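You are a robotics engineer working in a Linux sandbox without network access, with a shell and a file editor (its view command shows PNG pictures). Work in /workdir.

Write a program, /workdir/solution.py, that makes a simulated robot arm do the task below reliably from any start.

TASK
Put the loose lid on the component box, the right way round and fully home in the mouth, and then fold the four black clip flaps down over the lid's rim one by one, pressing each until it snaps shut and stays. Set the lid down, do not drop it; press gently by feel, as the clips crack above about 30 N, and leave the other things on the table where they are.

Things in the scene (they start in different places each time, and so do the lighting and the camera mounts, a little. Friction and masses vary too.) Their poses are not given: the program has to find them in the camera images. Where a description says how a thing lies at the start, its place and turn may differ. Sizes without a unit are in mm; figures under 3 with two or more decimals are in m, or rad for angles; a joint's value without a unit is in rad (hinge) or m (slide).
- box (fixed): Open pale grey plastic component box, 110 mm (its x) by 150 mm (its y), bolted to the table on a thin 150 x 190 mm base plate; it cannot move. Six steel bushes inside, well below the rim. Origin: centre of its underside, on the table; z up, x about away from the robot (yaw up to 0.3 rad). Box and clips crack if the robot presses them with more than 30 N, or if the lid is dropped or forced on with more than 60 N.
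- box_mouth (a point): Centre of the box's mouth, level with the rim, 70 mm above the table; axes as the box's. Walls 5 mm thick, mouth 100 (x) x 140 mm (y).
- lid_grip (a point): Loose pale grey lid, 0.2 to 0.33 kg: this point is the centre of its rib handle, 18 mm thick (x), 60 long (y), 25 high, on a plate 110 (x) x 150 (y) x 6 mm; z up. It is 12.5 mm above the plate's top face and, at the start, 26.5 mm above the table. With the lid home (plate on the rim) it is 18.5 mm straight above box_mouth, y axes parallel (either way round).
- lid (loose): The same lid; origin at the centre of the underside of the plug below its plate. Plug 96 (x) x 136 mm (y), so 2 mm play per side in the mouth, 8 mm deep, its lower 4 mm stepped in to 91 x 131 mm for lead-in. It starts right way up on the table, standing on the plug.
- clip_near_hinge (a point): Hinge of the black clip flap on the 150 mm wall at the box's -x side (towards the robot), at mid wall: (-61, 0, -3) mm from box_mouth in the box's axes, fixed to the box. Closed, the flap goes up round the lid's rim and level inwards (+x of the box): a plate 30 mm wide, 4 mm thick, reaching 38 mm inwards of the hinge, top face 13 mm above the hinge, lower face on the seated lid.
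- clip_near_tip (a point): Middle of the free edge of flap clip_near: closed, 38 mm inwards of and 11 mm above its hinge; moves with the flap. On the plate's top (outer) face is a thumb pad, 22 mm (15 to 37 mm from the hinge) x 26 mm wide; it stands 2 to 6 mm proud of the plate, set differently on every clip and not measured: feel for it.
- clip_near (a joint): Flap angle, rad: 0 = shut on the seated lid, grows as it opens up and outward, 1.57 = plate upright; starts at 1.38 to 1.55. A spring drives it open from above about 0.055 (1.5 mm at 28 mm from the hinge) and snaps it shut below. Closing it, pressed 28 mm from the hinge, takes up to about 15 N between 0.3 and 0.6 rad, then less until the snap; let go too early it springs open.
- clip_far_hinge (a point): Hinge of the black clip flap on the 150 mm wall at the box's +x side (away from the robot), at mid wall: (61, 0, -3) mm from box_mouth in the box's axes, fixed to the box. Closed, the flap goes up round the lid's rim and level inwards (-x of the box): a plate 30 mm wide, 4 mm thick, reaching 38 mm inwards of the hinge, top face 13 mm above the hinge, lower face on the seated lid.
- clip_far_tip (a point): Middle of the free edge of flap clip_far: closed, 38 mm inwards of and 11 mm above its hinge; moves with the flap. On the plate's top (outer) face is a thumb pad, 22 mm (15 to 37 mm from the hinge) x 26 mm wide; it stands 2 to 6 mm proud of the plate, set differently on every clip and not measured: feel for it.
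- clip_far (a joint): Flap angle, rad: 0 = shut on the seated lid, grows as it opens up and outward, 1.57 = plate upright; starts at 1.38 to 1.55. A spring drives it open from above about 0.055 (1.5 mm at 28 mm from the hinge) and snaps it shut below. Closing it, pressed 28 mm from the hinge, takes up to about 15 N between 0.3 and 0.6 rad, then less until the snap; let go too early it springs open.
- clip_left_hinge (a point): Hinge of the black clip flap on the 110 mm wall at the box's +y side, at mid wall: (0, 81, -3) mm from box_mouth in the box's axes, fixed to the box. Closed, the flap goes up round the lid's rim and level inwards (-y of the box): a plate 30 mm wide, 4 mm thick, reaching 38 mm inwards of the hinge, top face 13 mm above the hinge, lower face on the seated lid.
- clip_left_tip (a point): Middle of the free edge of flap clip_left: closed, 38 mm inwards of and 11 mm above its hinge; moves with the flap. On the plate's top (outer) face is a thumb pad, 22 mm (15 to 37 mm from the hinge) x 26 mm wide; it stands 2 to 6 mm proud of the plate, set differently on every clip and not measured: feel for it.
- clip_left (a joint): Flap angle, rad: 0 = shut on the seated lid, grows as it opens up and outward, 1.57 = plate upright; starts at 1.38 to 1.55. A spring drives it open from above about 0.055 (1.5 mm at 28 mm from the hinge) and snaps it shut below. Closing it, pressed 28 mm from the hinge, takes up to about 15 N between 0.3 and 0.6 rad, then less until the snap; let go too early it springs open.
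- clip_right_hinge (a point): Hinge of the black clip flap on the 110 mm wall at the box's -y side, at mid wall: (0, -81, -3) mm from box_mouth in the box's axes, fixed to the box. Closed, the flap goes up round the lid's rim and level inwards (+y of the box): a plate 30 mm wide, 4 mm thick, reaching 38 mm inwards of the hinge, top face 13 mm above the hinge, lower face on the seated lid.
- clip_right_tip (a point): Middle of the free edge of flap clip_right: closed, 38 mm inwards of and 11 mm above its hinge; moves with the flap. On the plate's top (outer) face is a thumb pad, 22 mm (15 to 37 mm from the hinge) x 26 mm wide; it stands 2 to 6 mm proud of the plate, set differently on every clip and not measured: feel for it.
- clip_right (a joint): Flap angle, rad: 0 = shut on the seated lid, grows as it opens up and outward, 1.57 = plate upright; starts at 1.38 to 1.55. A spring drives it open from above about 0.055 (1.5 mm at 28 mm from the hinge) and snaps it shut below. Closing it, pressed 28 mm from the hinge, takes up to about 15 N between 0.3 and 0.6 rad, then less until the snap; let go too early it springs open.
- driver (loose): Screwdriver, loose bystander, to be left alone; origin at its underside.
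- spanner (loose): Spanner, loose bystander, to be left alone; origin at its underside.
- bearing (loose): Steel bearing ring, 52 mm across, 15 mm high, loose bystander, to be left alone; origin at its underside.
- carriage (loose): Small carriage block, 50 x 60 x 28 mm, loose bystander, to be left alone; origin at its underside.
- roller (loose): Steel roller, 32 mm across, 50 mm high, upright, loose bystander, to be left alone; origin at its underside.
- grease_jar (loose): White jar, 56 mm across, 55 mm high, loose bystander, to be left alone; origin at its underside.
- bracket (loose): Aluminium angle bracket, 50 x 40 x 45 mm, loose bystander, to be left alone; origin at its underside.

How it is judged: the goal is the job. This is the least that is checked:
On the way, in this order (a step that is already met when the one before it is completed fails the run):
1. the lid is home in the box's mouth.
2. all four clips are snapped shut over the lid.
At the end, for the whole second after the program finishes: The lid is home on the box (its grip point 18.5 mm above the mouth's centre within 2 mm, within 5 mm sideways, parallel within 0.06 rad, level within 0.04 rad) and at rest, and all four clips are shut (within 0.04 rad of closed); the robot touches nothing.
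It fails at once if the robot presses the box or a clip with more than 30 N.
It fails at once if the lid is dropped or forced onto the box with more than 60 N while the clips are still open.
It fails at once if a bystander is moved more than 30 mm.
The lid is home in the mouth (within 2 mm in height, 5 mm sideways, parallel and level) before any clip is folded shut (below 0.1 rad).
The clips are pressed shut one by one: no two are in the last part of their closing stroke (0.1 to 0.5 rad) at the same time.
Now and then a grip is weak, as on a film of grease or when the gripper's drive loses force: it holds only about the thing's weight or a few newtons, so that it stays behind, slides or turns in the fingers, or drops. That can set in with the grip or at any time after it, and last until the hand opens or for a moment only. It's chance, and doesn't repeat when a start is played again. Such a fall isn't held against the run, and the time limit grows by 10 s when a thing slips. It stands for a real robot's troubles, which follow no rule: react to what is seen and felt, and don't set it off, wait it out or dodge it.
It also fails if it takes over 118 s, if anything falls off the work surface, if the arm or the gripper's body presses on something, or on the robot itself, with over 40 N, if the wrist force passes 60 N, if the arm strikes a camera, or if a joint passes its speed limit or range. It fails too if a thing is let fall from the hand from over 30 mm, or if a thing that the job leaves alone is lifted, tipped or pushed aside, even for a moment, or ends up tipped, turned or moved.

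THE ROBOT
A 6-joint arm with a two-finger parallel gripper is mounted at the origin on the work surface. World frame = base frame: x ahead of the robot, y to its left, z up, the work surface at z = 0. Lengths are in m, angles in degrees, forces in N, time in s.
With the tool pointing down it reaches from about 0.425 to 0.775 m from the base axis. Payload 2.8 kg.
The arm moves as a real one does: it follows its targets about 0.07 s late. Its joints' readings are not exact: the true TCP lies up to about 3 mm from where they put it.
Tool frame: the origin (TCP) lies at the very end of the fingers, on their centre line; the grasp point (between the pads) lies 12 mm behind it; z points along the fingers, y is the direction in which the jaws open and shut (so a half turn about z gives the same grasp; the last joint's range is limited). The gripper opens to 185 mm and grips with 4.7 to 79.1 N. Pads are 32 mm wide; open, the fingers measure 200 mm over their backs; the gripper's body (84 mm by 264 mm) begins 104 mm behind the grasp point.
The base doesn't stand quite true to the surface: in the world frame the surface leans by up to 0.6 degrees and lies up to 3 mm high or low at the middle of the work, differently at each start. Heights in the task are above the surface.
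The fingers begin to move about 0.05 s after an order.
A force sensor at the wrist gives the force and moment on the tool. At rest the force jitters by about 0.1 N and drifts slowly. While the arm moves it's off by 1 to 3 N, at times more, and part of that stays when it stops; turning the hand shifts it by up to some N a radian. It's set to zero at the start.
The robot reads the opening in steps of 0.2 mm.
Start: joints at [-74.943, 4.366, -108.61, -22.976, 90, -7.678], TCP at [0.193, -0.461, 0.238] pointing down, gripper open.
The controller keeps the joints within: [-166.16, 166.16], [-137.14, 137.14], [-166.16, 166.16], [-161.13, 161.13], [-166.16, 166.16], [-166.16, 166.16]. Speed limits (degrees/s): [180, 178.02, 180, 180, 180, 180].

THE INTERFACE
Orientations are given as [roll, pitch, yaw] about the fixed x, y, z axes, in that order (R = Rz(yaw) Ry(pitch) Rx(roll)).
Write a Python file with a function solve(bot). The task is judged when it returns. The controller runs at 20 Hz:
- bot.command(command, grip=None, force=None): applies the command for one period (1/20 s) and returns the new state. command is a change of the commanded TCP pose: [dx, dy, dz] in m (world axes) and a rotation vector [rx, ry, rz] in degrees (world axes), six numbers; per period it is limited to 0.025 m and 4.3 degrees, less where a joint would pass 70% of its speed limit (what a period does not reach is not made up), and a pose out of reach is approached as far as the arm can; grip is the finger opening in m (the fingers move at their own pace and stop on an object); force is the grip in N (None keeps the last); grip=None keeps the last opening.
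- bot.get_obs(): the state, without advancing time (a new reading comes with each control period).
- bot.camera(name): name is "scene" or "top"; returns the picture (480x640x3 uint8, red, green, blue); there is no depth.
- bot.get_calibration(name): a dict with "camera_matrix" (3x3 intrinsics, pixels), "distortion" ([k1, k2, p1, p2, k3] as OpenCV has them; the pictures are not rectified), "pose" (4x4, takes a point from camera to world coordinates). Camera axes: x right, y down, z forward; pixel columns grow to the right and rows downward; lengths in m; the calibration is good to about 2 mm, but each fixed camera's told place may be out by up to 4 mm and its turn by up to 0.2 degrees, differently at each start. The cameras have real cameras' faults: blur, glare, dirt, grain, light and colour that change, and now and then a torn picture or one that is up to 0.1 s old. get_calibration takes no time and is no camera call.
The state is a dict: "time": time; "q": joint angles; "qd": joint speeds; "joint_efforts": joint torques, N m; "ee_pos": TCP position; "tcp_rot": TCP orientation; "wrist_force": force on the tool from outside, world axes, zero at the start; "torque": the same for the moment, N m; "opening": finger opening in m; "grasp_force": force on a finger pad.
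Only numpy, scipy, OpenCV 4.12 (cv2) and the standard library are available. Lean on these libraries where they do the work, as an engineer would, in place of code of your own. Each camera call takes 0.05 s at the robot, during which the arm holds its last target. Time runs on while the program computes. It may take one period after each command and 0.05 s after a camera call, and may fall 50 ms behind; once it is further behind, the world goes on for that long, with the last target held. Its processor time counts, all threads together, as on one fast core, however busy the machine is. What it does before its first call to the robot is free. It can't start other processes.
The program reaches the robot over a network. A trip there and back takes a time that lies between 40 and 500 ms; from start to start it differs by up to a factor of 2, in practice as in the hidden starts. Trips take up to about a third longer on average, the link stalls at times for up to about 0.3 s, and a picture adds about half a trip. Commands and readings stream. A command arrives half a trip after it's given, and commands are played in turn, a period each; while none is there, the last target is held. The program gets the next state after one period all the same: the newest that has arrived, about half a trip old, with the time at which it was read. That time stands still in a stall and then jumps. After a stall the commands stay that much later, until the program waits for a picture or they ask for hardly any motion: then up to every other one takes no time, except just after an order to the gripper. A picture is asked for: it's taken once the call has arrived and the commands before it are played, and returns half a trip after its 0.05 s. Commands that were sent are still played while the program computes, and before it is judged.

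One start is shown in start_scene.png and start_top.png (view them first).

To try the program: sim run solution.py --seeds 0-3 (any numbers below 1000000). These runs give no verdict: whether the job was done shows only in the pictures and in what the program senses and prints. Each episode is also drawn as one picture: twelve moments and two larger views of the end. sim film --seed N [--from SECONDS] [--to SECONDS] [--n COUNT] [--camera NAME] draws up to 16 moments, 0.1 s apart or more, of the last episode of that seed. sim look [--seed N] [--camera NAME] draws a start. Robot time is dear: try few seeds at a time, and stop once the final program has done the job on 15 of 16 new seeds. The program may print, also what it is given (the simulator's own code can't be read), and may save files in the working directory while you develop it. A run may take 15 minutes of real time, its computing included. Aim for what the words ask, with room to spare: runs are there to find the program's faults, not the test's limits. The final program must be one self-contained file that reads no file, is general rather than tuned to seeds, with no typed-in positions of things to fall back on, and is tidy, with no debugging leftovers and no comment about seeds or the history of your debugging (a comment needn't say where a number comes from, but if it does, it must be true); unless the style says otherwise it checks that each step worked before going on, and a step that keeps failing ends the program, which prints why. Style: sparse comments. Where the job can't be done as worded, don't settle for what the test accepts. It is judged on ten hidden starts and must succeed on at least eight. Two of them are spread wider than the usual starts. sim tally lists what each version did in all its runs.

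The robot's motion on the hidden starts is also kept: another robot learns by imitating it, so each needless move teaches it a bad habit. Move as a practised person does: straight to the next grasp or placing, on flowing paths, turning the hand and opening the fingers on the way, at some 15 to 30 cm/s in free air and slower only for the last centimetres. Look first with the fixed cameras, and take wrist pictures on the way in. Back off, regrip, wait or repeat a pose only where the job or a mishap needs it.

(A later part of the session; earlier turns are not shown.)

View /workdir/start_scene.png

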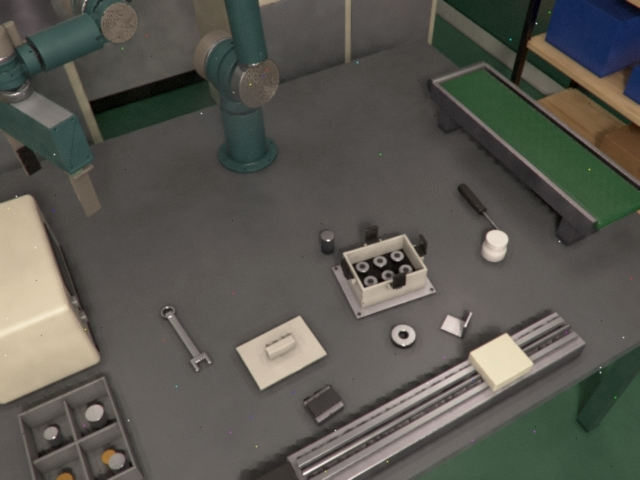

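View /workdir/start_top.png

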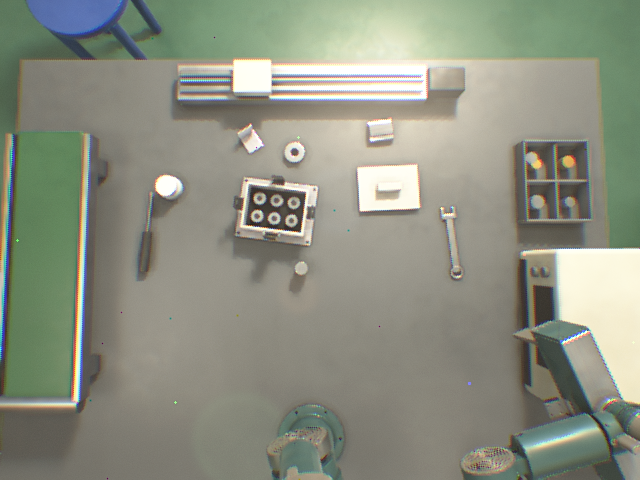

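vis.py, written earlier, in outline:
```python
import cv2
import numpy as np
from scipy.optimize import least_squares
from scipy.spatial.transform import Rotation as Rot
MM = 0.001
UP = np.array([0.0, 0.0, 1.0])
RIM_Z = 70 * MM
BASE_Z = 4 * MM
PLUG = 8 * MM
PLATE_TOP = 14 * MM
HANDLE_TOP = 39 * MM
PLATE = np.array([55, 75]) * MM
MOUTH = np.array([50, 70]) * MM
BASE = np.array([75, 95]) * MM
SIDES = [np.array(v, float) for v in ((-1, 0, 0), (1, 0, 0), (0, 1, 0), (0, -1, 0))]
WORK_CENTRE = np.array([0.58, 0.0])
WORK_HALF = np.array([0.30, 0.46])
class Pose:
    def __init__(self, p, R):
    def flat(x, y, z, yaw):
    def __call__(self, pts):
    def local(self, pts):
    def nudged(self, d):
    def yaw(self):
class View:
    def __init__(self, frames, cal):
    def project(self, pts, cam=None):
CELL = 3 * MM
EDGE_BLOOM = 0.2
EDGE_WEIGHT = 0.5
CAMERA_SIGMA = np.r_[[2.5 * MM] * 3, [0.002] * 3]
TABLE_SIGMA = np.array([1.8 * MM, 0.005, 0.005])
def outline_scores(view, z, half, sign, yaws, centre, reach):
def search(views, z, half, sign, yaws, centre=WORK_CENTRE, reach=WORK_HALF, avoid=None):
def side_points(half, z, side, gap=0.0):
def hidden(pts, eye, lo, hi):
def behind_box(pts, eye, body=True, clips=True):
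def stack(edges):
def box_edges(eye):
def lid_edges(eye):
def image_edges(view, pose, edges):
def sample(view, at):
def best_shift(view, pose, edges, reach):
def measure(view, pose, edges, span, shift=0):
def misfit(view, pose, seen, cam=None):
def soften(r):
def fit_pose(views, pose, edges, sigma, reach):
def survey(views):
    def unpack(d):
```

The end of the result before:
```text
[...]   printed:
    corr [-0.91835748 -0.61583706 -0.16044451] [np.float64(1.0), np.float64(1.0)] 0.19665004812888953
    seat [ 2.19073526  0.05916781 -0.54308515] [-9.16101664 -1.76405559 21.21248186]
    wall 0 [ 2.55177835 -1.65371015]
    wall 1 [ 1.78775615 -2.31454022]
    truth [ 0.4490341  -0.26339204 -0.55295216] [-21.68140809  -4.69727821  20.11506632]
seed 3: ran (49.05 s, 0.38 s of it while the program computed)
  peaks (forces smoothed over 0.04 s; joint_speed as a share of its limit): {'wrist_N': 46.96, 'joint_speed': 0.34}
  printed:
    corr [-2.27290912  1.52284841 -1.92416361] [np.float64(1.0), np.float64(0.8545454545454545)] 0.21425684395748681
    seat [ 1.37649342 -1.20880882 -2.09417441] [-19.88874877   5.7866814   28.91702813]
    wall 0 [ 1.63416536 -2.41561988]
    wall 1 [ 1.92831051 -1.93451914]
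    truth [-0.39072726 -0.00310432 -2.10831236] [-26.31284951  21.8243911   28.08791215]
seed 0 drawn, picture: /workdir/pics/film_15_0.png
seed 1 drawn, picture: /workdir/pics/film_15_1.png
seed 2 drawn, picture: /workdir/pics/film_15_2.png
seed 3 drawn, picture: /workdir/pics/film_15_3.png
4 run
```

```bash
cd /workdir; ls data; cat > t3.py <<'E'
import pickle,glob,sys
from vis import *
np.set_printoptions(precision=1,suppress=True,linewidth=200)
LOG,pics,cal,P,hands,off,info=pickle.load(open(sys.argv[1],'rb')); box=Pose(*P[2]); M=Pose(info['mouth'],box.R)
for tag in sys.argv[2:]:
    for t,p,o in [l for l in LOG if l[0]==tag][::3]: print(tag,'%.2f'%o['time'],M.local(p)*1e3,M.local(o['ee_pos'])*1e3,o['wrist_force']@box.R,'%.4f'%o['opening'])
E
python3 t3.py data/f520.pkl seat seat2 arc0 arc1 arc2 arc3; python3 t3.py data/f538.pkl arc0 arc1
```

View /workdir/pics/film_15_3.png

```text
e538.pkl
e544.pkl
e612.pkl
f520.pkl
f538.pkl
f544.pkl
f612.pkl
s0_106.pkl
s1_262.pkl
s2_227.pkl
s3_193.pkl
s4_210.pkl
s5_230.pkl
s6_484.pkl
s7_440.pkl
seat 10.35 [ 0.4  0.8 23. ] [ 1.1 -1.2 28.9] [-0.  -0.5 -3.2] 0.0178
seat 10.50 [ 0.4  0.8 22.3] [ 0.9 -1.1 26.7] [-0.4 -0.3 -2.7] 0.0178
seat 10.62 [ 0.4  0.8 21.5] [ 0.3 -0.7 24.2] [-0.2 -0.5 -3.9] 0.0178
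seat 10.78 [ 0.4  0.8 20.8] [ 0.4 -0.3 23.4] [ 0.  -0.3 -3.5] 0.0178
seat 10.92 [ 0.4  0.8 20. ] [ 0.5  0.1 22.6] [-0.1 -0.4 -3.2] 0.0178
seat 11.07 [ 0.4  0.8 19.3] [ 0.5  0.3 21.8] [ 0.1 -0.2 -3.4] 0.0178
seat 11.25 [ 0.4  0.8 18.5] [ 0.5  0.3 20.8] [-0.1 -0.2 -3.3] 0.0178
seat 11.38 [ 0.4  0.8 17.8] [ 0.5  0.3 20.2] [ 0.  -0.1 -3.4] 0.0178
seat 11.52 [ 0.4  0.8 17. ] [ 0.5  0.3 19.4] [ 0.  -0.1 -3.6] 0.0178
seat 11.69 [ 0.4  0.8 16.3] [ 0.5  0.3 18.6] [-0.1 -0.1 -3.5] 0.0178
seat 11.85 [ 0.4  0.8 15.5] [ 0.5  0.3 17.8] [-0.  -0.3 -3.5] 0.0178
seat 11.97 [ 0.4  0.8 14.8] [ 0.5  0.3 17.2] [ 0.  -0.2 -3.4] 0.0178
seat 12.12 [ 0.4  0.8 14. ] [ 0.5  0.3 16.4] [-0.  -0.2 -3.4] 0.0178
seat 12.29 [ 0.4  0.8 13.3] [ 0.5  0.3 15.6] [-0.1  0.  -2.6] 0.0178
seat 12.41 [ 0.4  0.8 12.5] [ 0.8  0.1 15.4] [-0.2 -0.2 -0.8] 0.0178
seat 12.58 [ 0.4  0.8 11.8] [ 1.3 -0.2 15.2] [-3.9  1.5  8.2] 0.0178
seat 12.75 [ 0.4  0.8 11.8] [ 1.5 -0.4 15.2] [-12.2   3.8  19.6] 0.0178
seat 12.89 [ 0.4  0.8 11.8] [ 1.7 -0.5 15.2] [-18.7   6.   28.3] 0.0178
seat 13.05 [ 0.4  0.8 11.8] [ 1.7 -0.5 15.2] [-18.4   6.1  28. ] 0.0178
seat 13.13 [ 0.4  0.8 14.1] [ 1.7 -0.5 15.2] [-18.5   6.   28. ] 0.0178
seat 13.32 [ 0.4  0.8 16.4] [ 1.7 -0.5 15.2] [-18.5   6.3  28. ] 0.0178
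seat 13.49 [ 0.4  0.8 16.4] [ 1.   0.  15.2] [ 1.8 -0.2  5.7] 0.0178
seat 13.64 [ 0.4  0.8 16.4] [ 0.2  0.5 15.2] [ 1.6 -0.8  5.8] 0.0178
seat 13.78 [ 0.4  0.8 16.4] [ 0.1  0.5 15.2] [ 1.5 -1.   5.7] 0.0178
seat2 21.35 [-0.   0.8 16.1] [ 0.3 -1.2 16.7] [ 0.5  6.2 -2.8] 0.0178
seat2 21.50 [-0.   0.8 15.4] [ 0.3 -1.2 16.7] [ 0.6  6.2 -2.8] 0.0178
seat2 21.65 [-0.   0.8 14.6] [ 0.3 -1.2 16.7] [ 0.6  6.2 -2.9] 0.0178
seat2 21.76 [-0.   0.8 13.9] [ 0.3 -1.2 16.7] [ 0.6  6.3 -2.4] 0.0178
seat2 21.95 [-0.   0.8 13.1] [ 0.5 -1.2 16. ] [-1.2  8.  -1. ] 0.0178
seat2 22.06 [-0.   0.8 12.4] [ 0.9 -1.3 15.8] [-2.1  9.8  0.5] 0.0178
seat2 22.20 [-0.   0.8 11.6] [ 1.5 -1.3 15.6] [-3.  12.2  3.9] 0.0178
seat2 22.37 [-0.   0.8 10.9] [ 1.8 -1.2 15.3] [-6.1 14.4  9.8] 0.0178
seat2 22.55 [-0.   0.8 10.9] [ 1.9 -1.3 15.2] [-17.7  19.5  26. ] 0.0178
seat2 22.67 [-0.   0.8 10.9] [ 2.  -1.3 15.2] [-23.7  22.1  34.1] 0.0178
seat2 22.80 [-0.   0.8 10.9] [ 2.  -1.3 15.2] [-23.6  22.   33.8] 0.0178
arc0 25.37 [   0.  -128.1   24. ] [   0.  -129.5   24.7] [ 0.3  0.  -0. ] 0.0004
arc0 25.52 [   0.  -123.3   23.8] [   0.  -129.5   24.7] [ 0.2  0.  -0.2] 0.0004
arc0 25.63 [  -0.  -118.    23.7] [  -0.5 -129.    24.1] [ 0.6 -0.5  0.2] 0.0004
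arc0 25.82 [   0.  -112.8   23.9] [  -1.7 -124.1   22.7] [ 0.3 -0.5 -0.2] 0.0004
arc0 25.97 [  -0.  -108.    25.8] [  -0.7 -118.3   23.8] [ 0.6 -0.3 -0.9] 0.0004
arc0 26.08 [  -0.  -103.2   27.9] [  -0.3 -114.5   24.3] [-0.3 -0.1 -0.8] 0.0004
arc0 26.24 [ -0.  -98.1  29.1] [   0.1 -109.6   26. ] [-0.6 -0.7 -0.7] 0.0004
arc0 26.41 [  0.  -92.8  29.6] [   0.7 -104.7   29.3] [ 0.4 -1.7 -0.6] 0.0004
arc0 26.53 [ -0.  -87.6  29.1] [   0.7 -100.4   30.4] [ 0.6 -2.1 -0.9] 0.0004
arc0 26.73 [ -0.  -82.5  27.9] [ -0.  -93.1  30.4] [ 2.2 -3.3  0.1] 0.0004
arc0 26.83 [ -0.  -77.7  25.9] [ -0.2 -89.4  30.1] [ 1.7 -3.5  0.1] 0.0004
arc0 26.96 [  0.  -73.2  23.2] [ -0.3 -85.3  29.3] [ 1.3 -4.4  0.1] 0.0004
arc0 27.15 [  0.  -69.7  20.5] [ -0.2 -79.2  27.1] [ 0.3 -5.2  0.9] 0.0004
arc0 27.32 [ -0.  -69.3  20.2] [  0.  -74.3  25. ] [-0.8 -4.9  1.7] 0.0004
arc0 27.48 [ -0.  -68.7  19.6] [  0.3 -70.6  23.5] [-0.3 -4.1  1.6] 0.0004
arc0 27.60 [ -0.  -68.1  19. ] [  0.4 -70.1  22.8] [-1.4 -2.6  3.9] 0.0004
arc0 27.77 [  0.  -67.5  18.4] [  0.4 -69.   21.4] [-1.4 -0.9  5.4] 0.0004
arc0 27.92 [  0.  -67.   17.8] [  0.4 -68.4  20.7] [-1.  -1.   4.8] 0.0004
arc0 28.05 [  0.  -66.4  17.2] [  0.4 -67.9  20.1] [-1.  -0.6  4.7] 0.0004
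arc0 28.20 [  0.  -65.9  16.5] [  0.4 -67.1  19. ] [-0.5  0.1  4.5] 0.0004
arc0 28.38 [ -0.  -65.4  15.9] [  0.3 -66.3  18. ] [0.2 1.  4.2] 0.0004
arc0 28.47 [ -0.  -64.9  15.2] [  0.3 -66.   17.5] [0.5 1.5 3.6] 0.0004
arc0 28.64 [ -0.  -64.4  14.6] [  0.2 -65.5  16.7] [1.2 1.3 2.7] 0.0004
arc0 28.82 [ -0.  -64.   13.9] [ -0.  -65.   15.7] [0.9 0.6 0.7] 0.0004
arc0 28.95 [ -0.  -64.   13.2] [ -0.3 -64.7  14.8] [ 0.2 -0.5 -0.3] 0.0004
arc0 29.12 [ -0.  -64.   12.5] [ -0.1 -64.3  14.4] [ 0.3 -0.2 -0.2] 0.0004
arc0 29.27 [ -0.  -64.   11.8] [  0.1 -64.3  13.9] [ 0.1 -0.2 -0.1] 0.0004
arc0 29.41 [ -0.  -64.   11.1] [  0.3 -64.4  13.5] [-3.5  1.9  6. ] 0.0004
arc0 29.57 [ -0.  -64.   10.4] [  0.4 -64.5  13.4] [-9.4  5.8 14.8] 0.0004
arc0 29.68 [ -0.  -64.   10.2] [  0.5 -64.5  13.4] [-12.9   8.1  20.5] 0.0004
arc0 29.85 [ -0.  -64.   10.2] [  0.7 -64.6  13.3] [-18.7  11.7  29.5] 0.0004
arc0 30.02 [ -0.  -64.   10.2] [  0.7 -64.6  13.3] [-21.2  12.6  32.6] 0.0004
arc1 31.27 [99.6 -0.  24. ] [97.2 -0.7 37.7] [ 1.   0.8 -0.1] 0.0004
arc1 31.39 [94.8  0.  23.8] [101.3  -0.2  27.8] [ 0.5 -0.4 -0.6] 0.0004
arc1 31.57 [89.5  0.  23.7] [99.8  0.5 23.3] [ 0.8 -0.5 -0. ] 0.0004
arc1 31.72 [84.3  0.  23.9] [94.6  1.6 22.4] [ 0.5 -0.3 -0.2] 0.0004
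arc1 31.88 [79.5  0.  25.8] [89.1  0.6 23.9] [ 0.4 -0.  -0.5] 0.0004
arc1 32.00 [74.7  0.  27.9] [84.5 -0.  24.5] [ 0.3 -0.1 -0.3] 0.0004
arc1 32.16 [69.6  0.  29.1] [79.5 -0.2 26.6] [ 1.4  0.4 -0.8] 0.0004
arc1 32.32 [64.3 -0.  29.6] [75.  -0.5 28.8] [ 2.2 -0.1 -0.9] 0.0004
arc1 32.48 [59.1 -0.  29.1] [69.7 -0.5 30.2] [ 2.7 -0.4 -0.5] 0.0004
arc1 32.62 [54.  -0.  27.9] [64.5 -0.6 30.7] [ 3.5 -0.5 -0.2] 0.0004
arc1 32.72 [49.2  0.  25.9] [61.4 -0.6 30.6] [4.1 0.  0.3] 0.0004
arc1 32.92 [44.7  0.  23.2] [54.3 -0.6 29.1] [ 4.7 -0.3  1.3] 0.0004
arc1 33.05 [41.2  0.  20.5] [50.2 -0.6 27.5] [ 5.  -0.1  2. ] 0.0004
arc1 33.22 [40.8 -0.  20.2] [45.1 -0.6 24.4] [ 4.  -0.1  2.3] 0.0004
arc1 33.36 [40.2  0.  19.6] [41.  -0.5 21.2] [ 2.9 -1.3  2.4] 0.0004
arc1 33.51 [39.6 -0.  19. ] [40.2 -0.5 20.6] [1.7 0.1 2.1] 0.0004
arc1 33.67 [39.  -0.  18.4] [40.1 -0.4 20.4] [ 2.  -0.4  1.9] 0.0004
arc1 33.79 [38.5 -0.  17.8] [39.8 -0.5 20.1] [ 2.6 -0.   1.5] 0.0004
arc1 33.95 [37.9 -0.  17.2] [39.  -0.5 19.5] [ 2.  -0.2  1.1] 0.0004
arc1 34.12 [37.4 -0.  16.5] [38.4 -0.5 19. ] [1.8 0.  1.1] 0.0004
arc1 34.27 [36.9 -0.  15.9] [37.9 -0.6 18.6] [1.6 0.  0.8] 0.0004
arc1 34.42 [36.4  0.  15.2] [37.5 -0.6 18.2] [1.1 0.3 0.4] 0.0004
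arc1 34.57 [36.2  0.  15. ] [36.9 -0.6 17.3] [ 0.3 -0.3 -0. ] 0.0004
arc1 34.66 [36.2  0.  15. ] [36.4 -0.5 16.4] [ 0.3 -0.2 -0.3] 0.0004
arc1 34.87 [36.2  0.  15. ] [36.1 -0.5 15.7] [-0.4  0.2  1. ] 0.0004
arc2 36.15 [ -0.  128.1  24. ] [  2.6 123.5  44.1] [-0.3  1.   0.4] 0.0004
arc2 36.31 [  0.  123.3  23.8] [  0.2 126.7  28.7] [ 0.3  0.3 -1. ] 0.0004
arc2 36.47 [  0.  118.   23.7] [  0.4 126.6  25.4] [ 0.  -0.3 -0. ] 0.0004
arc2 36.61 [  0.  112.8  23.9] [ -0.3 123.8  24.8] [-0.1  0.1  0.3] 0.0004
arc2 36.74 [ -0.  108.   25.8] [ -1.5 119.1  23.4] [-0.2 -0.2 -0.9] 0.0004
arc2 36.90 [  0.  103.2  27.9] [ -0.1 112.4  24.6] [-0.1 -0.3 -0. ] 0.0004
arc2 36.95 [-0.  98.1 29.1] [  0.3 110.5  25.2] [-0.5  1.4  1.8] 0.0004
arc2 37.23 [ 0.  92.8 29.6] [  0.1 104.2  27. ] [1.4 1.7 0.4] 0.0004
arc2 37.36 [ 0.  87.6 29.1] [ -0.4 102.5  27.6] [ 1.8  2.  -0.1] 0.0004
arc2 37.51 [ 0.  82.5 27.9] [-0.5 97.1 29.3] [ 0.2  2.7 -0.4] 0.0004
arc2 37.67 [-0.  77.7 25.9] [-0.  91.3 30.6] [-0.3  2.8 -0.3] 0.0004
arc2 37.81 [-0.  73.2 23.2] [ 0.6 86.2 31.8] [-0.3  3.7  0.7] 0.0004
arc2 37.93 [ 0.  69.7 20.5] [ 0.3 82.1 30.3] [2.2 3.4 3.1] 0.0004
arc2 38.11 [ 0.  69.3 20.2] [ 0.3 76.3 27.2] [1.7 2.8 4.2] 0.0004
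arc2 38.27 [ 0.  68.7 19.6] [ 0.3 71.7 23.7] [2.4 2.5 4.3] 0.0004
arc2 38.38 [-0.  68.1 19. ] [ 0.1 69.1 21.3] [3.4 1.8 3.1] 0.0004
arc2 38.55 [-0.  67.5 18.4] [ 0.1 68.4 20.7] [2.2 2.1 2.8] 0.0004
arc2 38.72 [ 0.  67.  17.8] [ 0.2 67.8 20.1] [1.4 2.4 2.2] 0.0004
arc2 38.86 [-0.  66.4 17.2] [ 0.2 67.2 19.6] [0.7 1.8 1.7] 0.0004
arc2 39.01 [ 0.  65.9 16.5] [ 0.2 66.5 19. ] [-0.1  1.6  1.4] 0.0004
arc2 39.11 [-0.  65.4 15.9] [ 0.3 66.1 18.6] [-0.2  1.4  1.5] 0.0004
arc2 39.29 [ 0.  64.9 15.2] [ 0.4 65.3 18. ] [-0.1  0.9  0.8] 0.0004
arc2 39.45 [-0.  64.4 14.6] [ 0.5 64.7 17.4] [-0.   0.3  0.4] 0.0004
arc2 39.61 [-0.  64.  13.9] [ 0.7 64.1 16.9] [ 0.  -0.   0.3] 0.0004
arc2 39.77 [-0.  64.  13.6] [ 0.8 63.6 16.2] [ 0.  -0.3  0.2] 0.0004
arc2 39.91 [-0.  64.  13.6] [ 0.4 63.4 15.3] [0.3 0.4 1.3] 0.0004
arc2 40.06 [-0.  64.  13.6] [ 0.6 63.3 15.2] [-5.6  3.6 10.2] 0.0004
arc3 41.26 [-99.6   0.   24. ] [-95.7   2.4  47.1] [-0.2 -1.5  1.6] 0.0004
arc3 41.42 [-94.8   0.   23.8] [-100.8   -1.1   31.9] [-0.9 -1.6 -0.9] 0.0004
arc3 41.62 [-89.5   0.   23.7] [-101.3   -0.9   23.7] [ 0.3 -0.   0.2] 0.0004
arc3 41.77 [-84.3   0.   23.9] [-95.7  -1.7  24.7] [ 0.2 -0.7  0.1] 0.0004
arc3 41.91 [-79.5   0.   25.8] [-89.9  -1.5  24.9] [-0.  -0.5  0.1] 0.0004
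arc3 42.08 [-74.7   0.   27.9] [-83.8  -0.7  24.7] [ 0.2 -0.5 -0.1] 0.0004
arc3 42.17 [-69.6   0.   29.1] [-80.7  -0.6  25.7] [-1.  -0.7  0.1] 0.0004
arc3 42.35 [-64.3  -0.   29.6] [-75.1  -0.5  28.6] [-1.8  0.1 -0.7] 0.0004
arc3 42.51 [-59.1   0.   29.1] [-69.8  -0.4  29.8] [-2.2 -0.7 -0.7] 0.0004
arc3 42.67 [-54.   -0.   27.9] [-64.   -0.4  30.2] [-3.4 -0.2  0.1] 0.0004
arc3 42.82 [-49.2  -0.   25.9] [-59.   -0.5  29.8] [-3.4 -0.4  0. ] 0.0004
arc3 42.97 [-44.7  -0.   23.2] [-53.8  -0.5  28.6] [-4.3  0.1  0.9] 0.0004
arc3 43.12 [-41.2  -0.   20.5] [-49.   -0.5  26.3] [-4.6 -0.9  1.8] 0.0004
arc3 43.27 [-40.8  -0.   20.2] [-45.2  -0.4  23.4] [-4.4 -2.1  3. ] 0.0004
arc3 43.39 [-40.2   0.   19.6] [-41.9  -0.3  20.9] [-3.7 -1.3  2.3] 0.0004
arc3 43.58 [-39.6   0.   19. ] [-40.9  -0.2  20.6] [-3.4 -0.6  2.5] 0.0004
arc3 43.72 [-39.    0.   18.4] [-40.1  -0.3  20.4] [-3.8  0.3  2.2] 0.0004
arc3 43.83 [-38.5  -0.   17.8] [-39.7  -0.3  19.9] [-3.4 -0.   2. ] 0.0004
arc3 44.02 [-37.9   0.   17.2] [-38.8  -0.3  19.2] [-2.7  0.3  2.1] 0.0004
arc3 44.17 [-37.4   0.   16.5] [-38.2  -0.4  18.6] [-2.4  0.3  1.7] 0.0004
arc3 44.33 [-36.9  -0.   15.9] [-37.7  -0.4  18. ] [-1.7  0.4  1.6] 0.0004
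arc3 44.46 [-36.4   0.   15.2] [-37.2  -0.4  17.4] [-1.5  0.1  1.4] 0.0004
arc3 44.62 [-35.9  -0.   14.6] [-36.7  -0.4  16.7] [-1.   0.1  0.8] 0.0004
arc3 44.77 [-35.5  -0.   13.9] [-36.1  -0.4  16. ] [-0.2  0.   0.3] 0.0004
arc3 44.88 [-35.5  -0.   13.2] [-35.8  -0.4  15.6] [ 0.  -0.2 -0.1] 0.0004
arc3 45.04 [-35.5  -0.   12.5] [-35.3  -0.4  14.8] [-0.1 -0.1 -0.1] 0.0004
arc3 45.19 [-35.5  -0.   11.8] [-35.   -0.5  14.3] [ 0.1 -0.2 -0.2] 0.0004
arc3 45.33 [-35.5  -0.   11.1] [-34.7  -0.8  14. ] [ 0.1 -0.  -0.2] 0.0004
arc3 45.48 [-35.5  -0.   10.4] [-34.4  -1.   13.7] [-7.4  3.8  9.2] 0.0004
arc3 45.67 [-35.5  -0.   10.4] [-33.9  -1.3  13.6] [-13.4   7.2  17.5] 0.0004
arc3 45.79 [-35.5  -0.   10.4] [-33.5  -1.5  13.6] [-14.2   8.2  21. ] 0.0004
arc0 23.23 [ -0.  128.1  24. ] [  0.4 128.6  25. ] [ 1.7 -0.4  0.2] 0.0004
arc0 23.34 [ -0.  123.3  23.8] [  0.4 128.6  25. ] [ 1.7 -0.3  0.1] 0.0004
arc0 23.51 [ -0.  118.   23.7] [ -0.9 127.4  23.1] [1.3 0.9 0.1] 0.0004
arc0 23.67 [ -0.  112.8  23.9] [ -1.9 121.6  21.5] [ 0.8 -0.4 -0.4] 0.0004
arc0 23.77 [  0.  108.   25.8] [ -0.8 117.6  23.1] [1.6 0.1 0.4] 0.0004
arc0 23.98 [ -0.  103.2  27.9] [ -0.  110.1  24.7] [ 1.7 -0.6 -0.4] 0.0004
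arc0 24.06 [-0.  98.1 29.1] [  0.1 107.4  26. ] [ 1.5  0.2 -0.9] 0.0004
arc0 24.06 [ 0.  92.8 29.6] [  0.1 107.4  26. ] [ 1.5  0.2 -0.9] 0.0004
arc0 24.43 [ 0.  87.6 29.1] [  0.3 100.8  29.5] [ 1.8  1.5 -0.3] 0.0004
arc0 24.58 [ 0.  82.5 27.9] [ 0.3 96.9 30.1] [1.8 2.3 0.4] 0.0004
arc0 24.73 [-0.  77.7 25.9] [ 0.2 91.4 30.5] [ 1.4  2.7 -0.5] 0.0004
arc0 24.88 [ 0.  73.2 23.2] [ 0.2 86.6 30. ] [ 1.5  4.  -0.1] 0.0004
arc0 25.03 [-0.  69.7 20.5] [ 0.2 81.4 28.7] [1.9 4.9 0.2] 0.0004
arc0 25.18 [ 0.  69.3 20.2] [ 0.3 77.  26.8] [1.3 5.1 1.5] 0.0004
arc0 25.33 [ 0.  68.7 19.6] [ 0.3 72.5 24. ] [0.8 5.  2.4] 0.0004
arc0 25.48 [ 0.  68.1 19. ] [ 0.2 69.4 21.7] [1.9 4.1 2.2] 0.0004
arc0 25.63 [ 0.  67.5 18.4] [ 0.4 68.9 21.4] [0.9 3.7 2.7] 0.0004
arc0 25.78 [-0.  67.  17.8] [ 0.4 68.3 20.9] [1.3 3.6 2.7] 0.0004
arc0 25.78 [-0.  66.4 17.2] [ 0.4 68.3 20.9] [1.3 3.6 2.7] 0.0004
arc0 26.07 [ 0.  65.9 16.5] [ 0.4 67.  20.1] [1.5 2.6 2.4] 0.0004
arc0 26.22 [-0.  65.4 15.9] [ 0.4 66.6 19.7] [0.9 2.2 2.1] 0.0004
arc0 26.38 [-0.  65.  15.5] [ 0.4 65.4 18. ] [1.7 0.1 0.6] 0.0004
arc0 26.52 [-0.  65.  15.5] [ 0.2 64.5 16.6] [ 1.4 -0.2 -0. ] 0.0004
arc0 26.67 [-0.  65.  15.5] [ 0.3 64.3 16.2] [ 1.5 -0.3  0. ] 0.0004
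arc1 27.98 [99.6  0.  24. ] [92.4  6.  52.2] [ 2.5 -1.1 -0.1] 0.0004
arc1 28.09 [94.8 -0.  23.8] [100.8   0.5  39.5] [ 3.1 -0.6 -0.4] 0.0004
arc1 28.23 [89.5 -0.  23.7] [102.1  -0.5  27.7] [ 1.4 -0.4 -0.7] 0.0004
arc1 28.42 [84.3 -0.  23.9] [99.6 -1.7 22.9] [ 1.6 -0.2  0.3] 0.0004
arc1 28.42 [79.5 -0.  25.8] [99.6 -1.7 22.9] [ 1.6 -0.2  0.3] 0.0004
arc1 28.73 [74.7 -0.  27.9] [88.2 -1.1 24. ] [ 1.5 -0.1  0.3] 0.0004
arc1 28.86 [69.6 -0.  29.1] [85.  -0.6 24.6] [ 1.9 -0.2  0.1] 0.0004
arc1 29.00 [64.3  0.  29.6] [80.9 -0.5 26.5] [ 3.9 -0.3  1.1] 0.0004
arc1 29.18 [59.1  0.  29.1] [74.5 -0.5 28.8] [ 3.9 -0.5 -0.9] 0.0004
arc1 29.30 [54.  -0.  27.9] [70.7 -0.4 30. ] [ 4.5 -0.5 -0.5] 0.0004
arc1 29.45 [49.2 -0.  25.9] [65.6 -0.4 30.7] [ 5.4 -0.3 -0.1] 0.0004
arc1 29.62 [44.7 -0.  23.2] [59.6 -0.4 30.4] [ 6.1 -0.   0. ] 0.0004
arc1 29.74 [41.2 -0.  20.5] [55.7 -0.4 29.5] [7. 0. 1.] 0.0004
arc1 29.90 [40.8 -0.  20.2] [50.6 -0.3 27.7] [ 6.6 -0.1  1.7] 0.0004
arc1 30.07 [40.2 -0.  19.6] [45.3 -0.3 24.6] [ 6.5 -0.6  2.9] 0.0004
arc1 30.15 [39.6  0.  19. ] [42.9 -0.3 22.7] [ 4.8 -0.1  2.6] 0.0004
arc1 30.38 [39.  -0.  18.4] [39.9 -0.4 20.3] [ 2.1 -0.9  0.9] 0.0004
arc1 30.53 [38.5 -0.  17.8] [39.9 -0.4 20.3] [ 1.4 -1.4  2. ] 0.0004
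arc1 30.67 [37.9 -0.  17.2] [39.7 -0.5 20. ] [ 1.8 -1.   1.2] 0.0004
arc1 30.81 [37.4  0.  16.5] [39.1 -0.3 19.6] [ 1.8 -0.3  0.6] 0.0004
arc1 30.98 [36.9 -0.  15.9] [38.5 -0.2 19.1] [ 1.7 -0.4  0.3] 0.0004
arc1 31.08 [36.5  0.  15.5] [38.2 -0.1 18.9] [ 1.7 -0.4  0.2] 0.0004
arc1 31.27 [36.5  0.  15.5] [37.7 -0.2 18.2] [ 1.8 -0.  -0. ] 0.0004
arc1 31.43 [36.5  0.  15.5] [37.6 -0.1 17.7] [-1.6 -3.9  8.8] 0.0004
```

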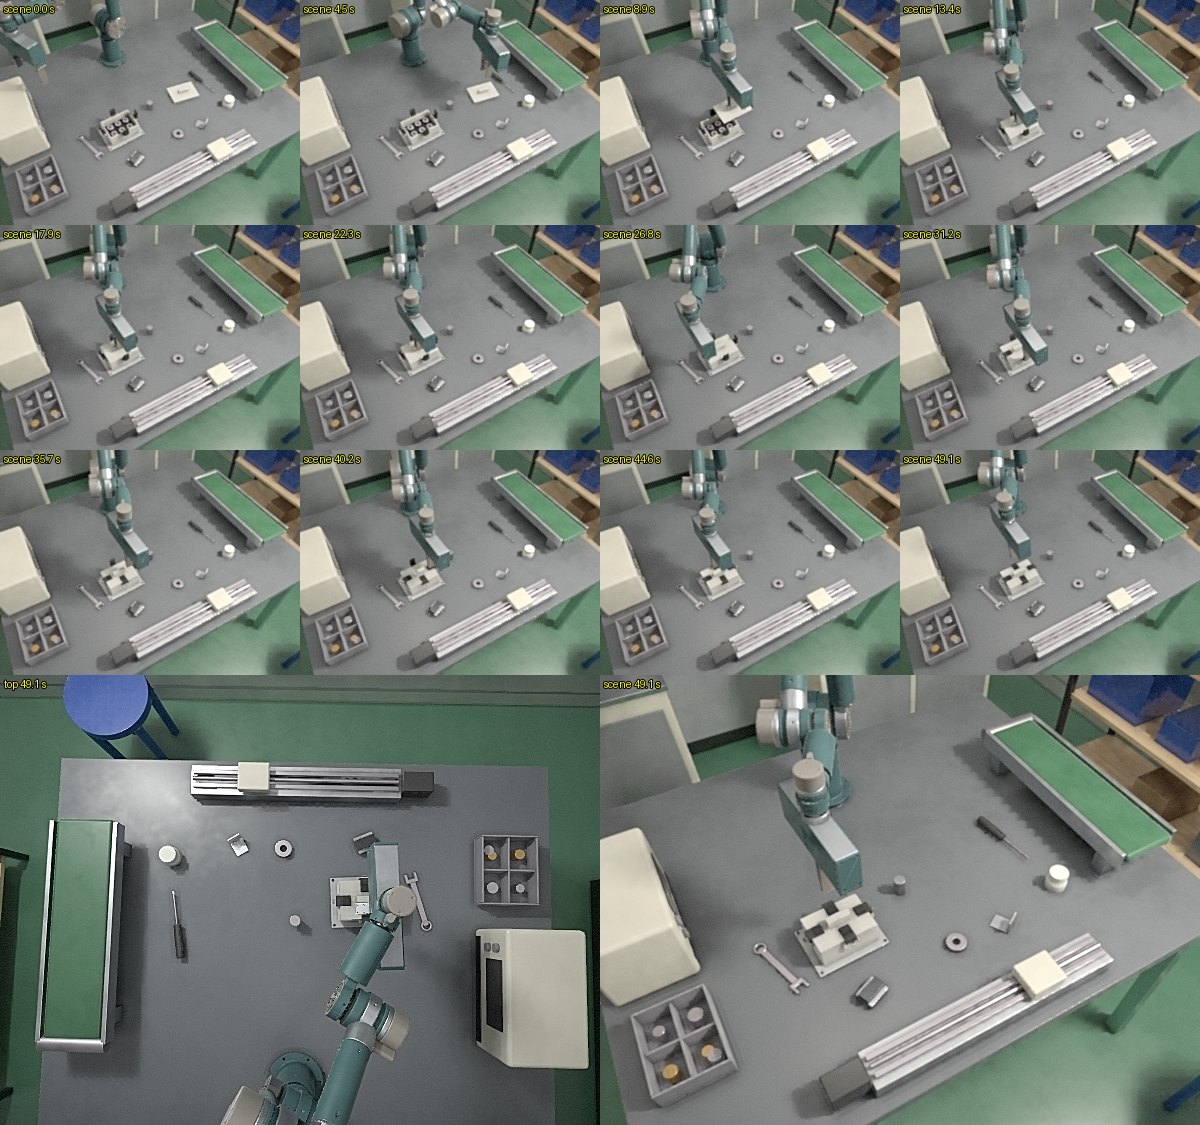

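```bash
cd /workdir; cat > t4.py <<'E'
import pickle,glob,sys
from vis import *
np.set_printoptions(precision=1,suppress=True,linewidth=200)
for f in('538','612','544'):
    LOG,pics,cal,P,hands,off,info=pickle.load(open('data/f%s.pkl'%f,'rb')); box=Pose(*P[2]); M=Pose(info['mouth'],box.R)
    for t,p,o in LOG[-26::2]: print(t,'%.2f'%o['time'],M.local(p)*1e3,M.local(o['ee_pos'])*1e3,o['wrist_force']@box.R)
    print()
E
python3 t4.py
cat > t5.py <<'E'
import pickle,glob,sys
import vis
from vis import *
exec(open('exp2_body.py').read().split('def solve')[0])
np.set_printoptions(precision=2,suppress=True,linewidth=200)
rows=[]
for bz,bl in((.004,.2),(.003,.2),(.005,.2),(.004,.1),(.004,.3)):
  vis.BASE_Z=bz;vis.EDGE_BLOOM=bl;print(bz,bl)
  for f in sorted(glob.glob('data/f*.pkl')):
    LOG,pics,cal,P,hands,off,info=pickle.load(open(f,'rb'))
    cams,(box,lid),sh,x=survey([View([p],k) for p,k in zip(pics['start'],cal)])
    def views(tag):
        V=[View([p],k) for p,k in zip(pics[tag],cal)]
        for v,c in zip(V,cams): v.cam=c
        return V
    V=views('hover');hand=Pose(*hands['hover']);guess=Pose(hand(off),hand.R)
    m,seen,share=fit_pose(V,guess,[held_edges(guess,hand)(v) for v in V],np.array([.008,.008,.004,.003,.003,.006]),5)
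    print(f,box.p[1].round(2),'truth-pred',(info['truth']-(box([0,0,.062])-m.p+hand.p))@box.R*1e3,np.array(share))
    if not(bz==.004 and bl==.2):continue
    row=[]
    for tag,i,c in(('hover',0,m.p),('hover',1,m.p),('home',0,box([0,0,.07])),('home',1,box([0,0,.07]))):
        v=views(tag)[i];u=v.project(c)
        row.append(cv2.resize(cv2.getRectSubPix(pics[tag][i][:,:,::-1].copy(),(120,120),tuple(u)),(420,420),interpolation=cv2.INTER_CUBIC))
    rows.append(np.hstack(row))
cv2.imwrite('z.png',np.vstack(rows))
E
python3 t5.py
```

View /workdir/z.png

```text
arc2 35.13 [  0.  -67.7  18.6] [ -0.4 -69.2  20.3] [ 1.5 -0.8  0.5]
arc2 35.17 [  0.  -67.3  18.2] [ -0.3 -69.1  20.2] [ 1.2 -1.1  0.7]
arc2 35.33 [ -0.  -67.   17.8] [ -0.1 -68.6  19.8] [ 1.2 -0.7  0.5]
arc2 35.43 [  0.  -66.6  17.4] [  0.3 -68.1  19.5] [ 1.6 -0.7  0.3]
arc2 35.52 [ -0.  -66.2  17. ] [  0.3 -67.8  19.1] [ 1.7 -0.6  0.2]
arc2 35.60 [ -0.  -65.9  16.5] [  0.3 -67.6  18.8] [ 1.5 -0.6  0.1]
arc2 35.73 [ -0.  -65.5  16.1] [  0.2 -67.1  18.2] [ 1.6 -0.3  0.3]
arc2 35.83 [ -0.  -65.2  15.7] [  0.2 -66.7  17.8] [ 1.3 -0.4  0.1]
arc2 35.92 [ -0.  -64.9  15.2] [  0.3 -66.4  17.5] [-1.2 -3.8  5.4]
arc2 36.01 [  0.  -64.5  14.8] [  0.4 -66.3  17.4] [-6.1 -8.  12.5]
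arc2 36.13 [ -0.  -64.2  14.3] [  0.6 -66.2  17.4] [-11.6 -13.6  21.2]
arc2 36.22 [ -0.  -64.1  14.1] [  0.7 -66.1  17.3] [-16.8 -16.8  28.1]
arc2 36.33 [ -0.  -64.1  14.1] [  0.9 -66.   17.2] [-22.8 -21.   36.3]

arc3 42.95 [-39.4  -0.   18.8] [-40.7   0.   20.4] [-1.4 -0.6  1.3]
arc3 43.05 [-39.   -0.   18.4] [-40.4   0.1  20.3] [-1.5 -0.9  1.3]
arc3 43.14 [-38.6   0.   18. ] [-40.    0.1  19.9] [-1.1  0.   1. ]
arc3 43.26 [-38.3   0.   17.6] [-39.4   0.   19.5] [-0.6  0.2  0.5]
arc3 43.36 [-37.9  -0.   17.2] [-39.   -0.   19.1] [-0.2  0.2  0.2]
arc3 43.48 [-37.6  -0.   16.8] [-38.6  -0.2  18.7] [-0.1  0.1  0.4]
arc3 43.54 [-37.2   0.   16.3] [-38.3  -0.2  18.5] [-0.2  0.1  0.1]
arc3 43.65 [-36.9  -0.   15.9] [-38.   -0.3  18. ] [ 0.  -0.2  0.2]
arc3 43.77 [-36.5  -0.   15.5] [-37.6  -0.4  17.6] [-1.8  0.5  2.2]
arc3 43.88 [-36.2   0.   15. ] [-37.4  -0.5  17.5] [-10.7   4.9  12.6]
arc3 43.98 [-35.9  -0.   14.6] [-37.3  -0.5  17.4] [-16.7   8.1  19.7]
arc3 44.07 [-35.6   0.   14.1] [-37.2  -0.6  17.3] [-23.5  12.3  27.5]
arc3 44.17 [-35.6   0.   14.1] [-37.1  -0.7  17.3] [-28.1  15.3  33.5]

arc3 43.08 [-37.9  -0.   17.2] [-38.9  -0.6  19.4] [-1.9 -0.8  1.3]
arc3 43.18 [-37.6  -0.   16.8] [-38.4  -0.6  19. ] [-1.3 -0.8  1. ]
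arc3 43.26 [-37.2   0.   16.3] [-38.2  -0.5  18.6] [-0.9 -0.6  0.6]
arc3 43.38 [-36.9   0.   15.9] [-37.7  -0.5  18.1] [-0.5 -0.6  0.1]
arc3 43.48 [-36.5   0.   15.5] [-37.4  -0.5  17.7] [-0.2 -0.2  0. ]
arc3 43.58 [-36.2   0.   15. ] [-37.1  -0.5  17.3] [-0.2 -0.4  0.2]
arc3 43.67 [-35.9   0.   14.6] [-36.7  -0.5  16.9] [-0.3 -0.2  0.1]
arc3 43.75 [-35.6  -0.   14.1] [-36.5  -0.5  16.5] [-0.1 -0.3  0.3]
arc3 43.80 [-35.5  -0.   13.6] [-36.3  -0.5  16.3] [-0.1 -0.2  0.2]
arc3 43.96 [-35.5  -0.   13.2] [-36.   -0.4  16. ] [-12.1  -6.3  15.5]
arc3 44.06 [-35.5  -0.   12.7] [-35.9  -0.3  16. ] [-18.4  -9.5  23.9]
arc3 44.17 [-35.5  -0.   12.7] [-35.9  -0.3  16. ] [-18.5  -9.7  24. ]
arc3 44.24 [-35.5  -0.   12.7] [-35.8  -0.2  15.9] [-24.  -12.3  31. ]

0.004 0.2
data/f520.pkl -0.19 truth-pred [-0.39 -0.   -2.11] [1.   0.85]
data/f538.pkl 0.21 truth-pred [-0.44  0.08  0.1 ] [1.   0.88]
data/f544.pkl 0.21 truth-pred [ 0.45 -0.26 -0.55] [1. 1.]
data/f612.pkl -0.17 truth-pred [-0.64  0.86 -1.95] [0.8  0.94]
0.003 0.2
data/f520.pkl -0.19 truth-pred [-0.41 -0.01 -2.09] [1.   0.84]
data/f538.pkl 0.21 truth-pred [-0.41  0.02 -0.  ] [1.   0.88]
data/f544.pkl 0.21 truth-pred [ 0.43 -0.35 -0.6 ] [1. 1.]
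data/f612.pkl -0.17 truth-pred [-0.63  0.84 -2.  ] [0.8  0.97]
0.005 0.2
data/f520.pkl -0.19 truth-pred [-0.4   0.01 -2.09] [1.   0.87]
data/f538.pkl 0.21 truth-pred [-0.54  0.15  0.13] [1.   0.86]
data/f544.pkl 0.21 truth-pred [ 0.49 -0.21 -0.38] [1. 1.]
data/f612.pkl -0.17 truth-pred [-0.62  0.85 -1.89] [0.8  0.95]
0.004 0.1
data/f520.pkl -0.19 truth-pred [-0.53 -0.   -2.36] [1.   0.82]
data/f538.pkl 0.21 truth-pred [-0.57  0.06 -0.11] [1.   0.86]
data/f544.pkl 0.21 truth-pred [ 0.52 -0.31 -0.62] [1. 1.]
data/f612.pkl -0.17 truth-pred [-0.69  0.87 -2.02] [0.8  0.95]
0.004 0.3
data/f520.pkl -0.19 truth-pred [-0.21  0.04 -1.86] [1.   0.93]
data/f538.pkl 0.21 truth-pred [-0.25  0.07  0.36] [1.   0.88]
data/f544.pkl 0.21 truth-pred [ 0.4  -0.24 -0.47] [1. 1.]
data/f612.pkl -0.17 truth-pred [-0.56  0.82 -1.91] [0.8  0.94]
```

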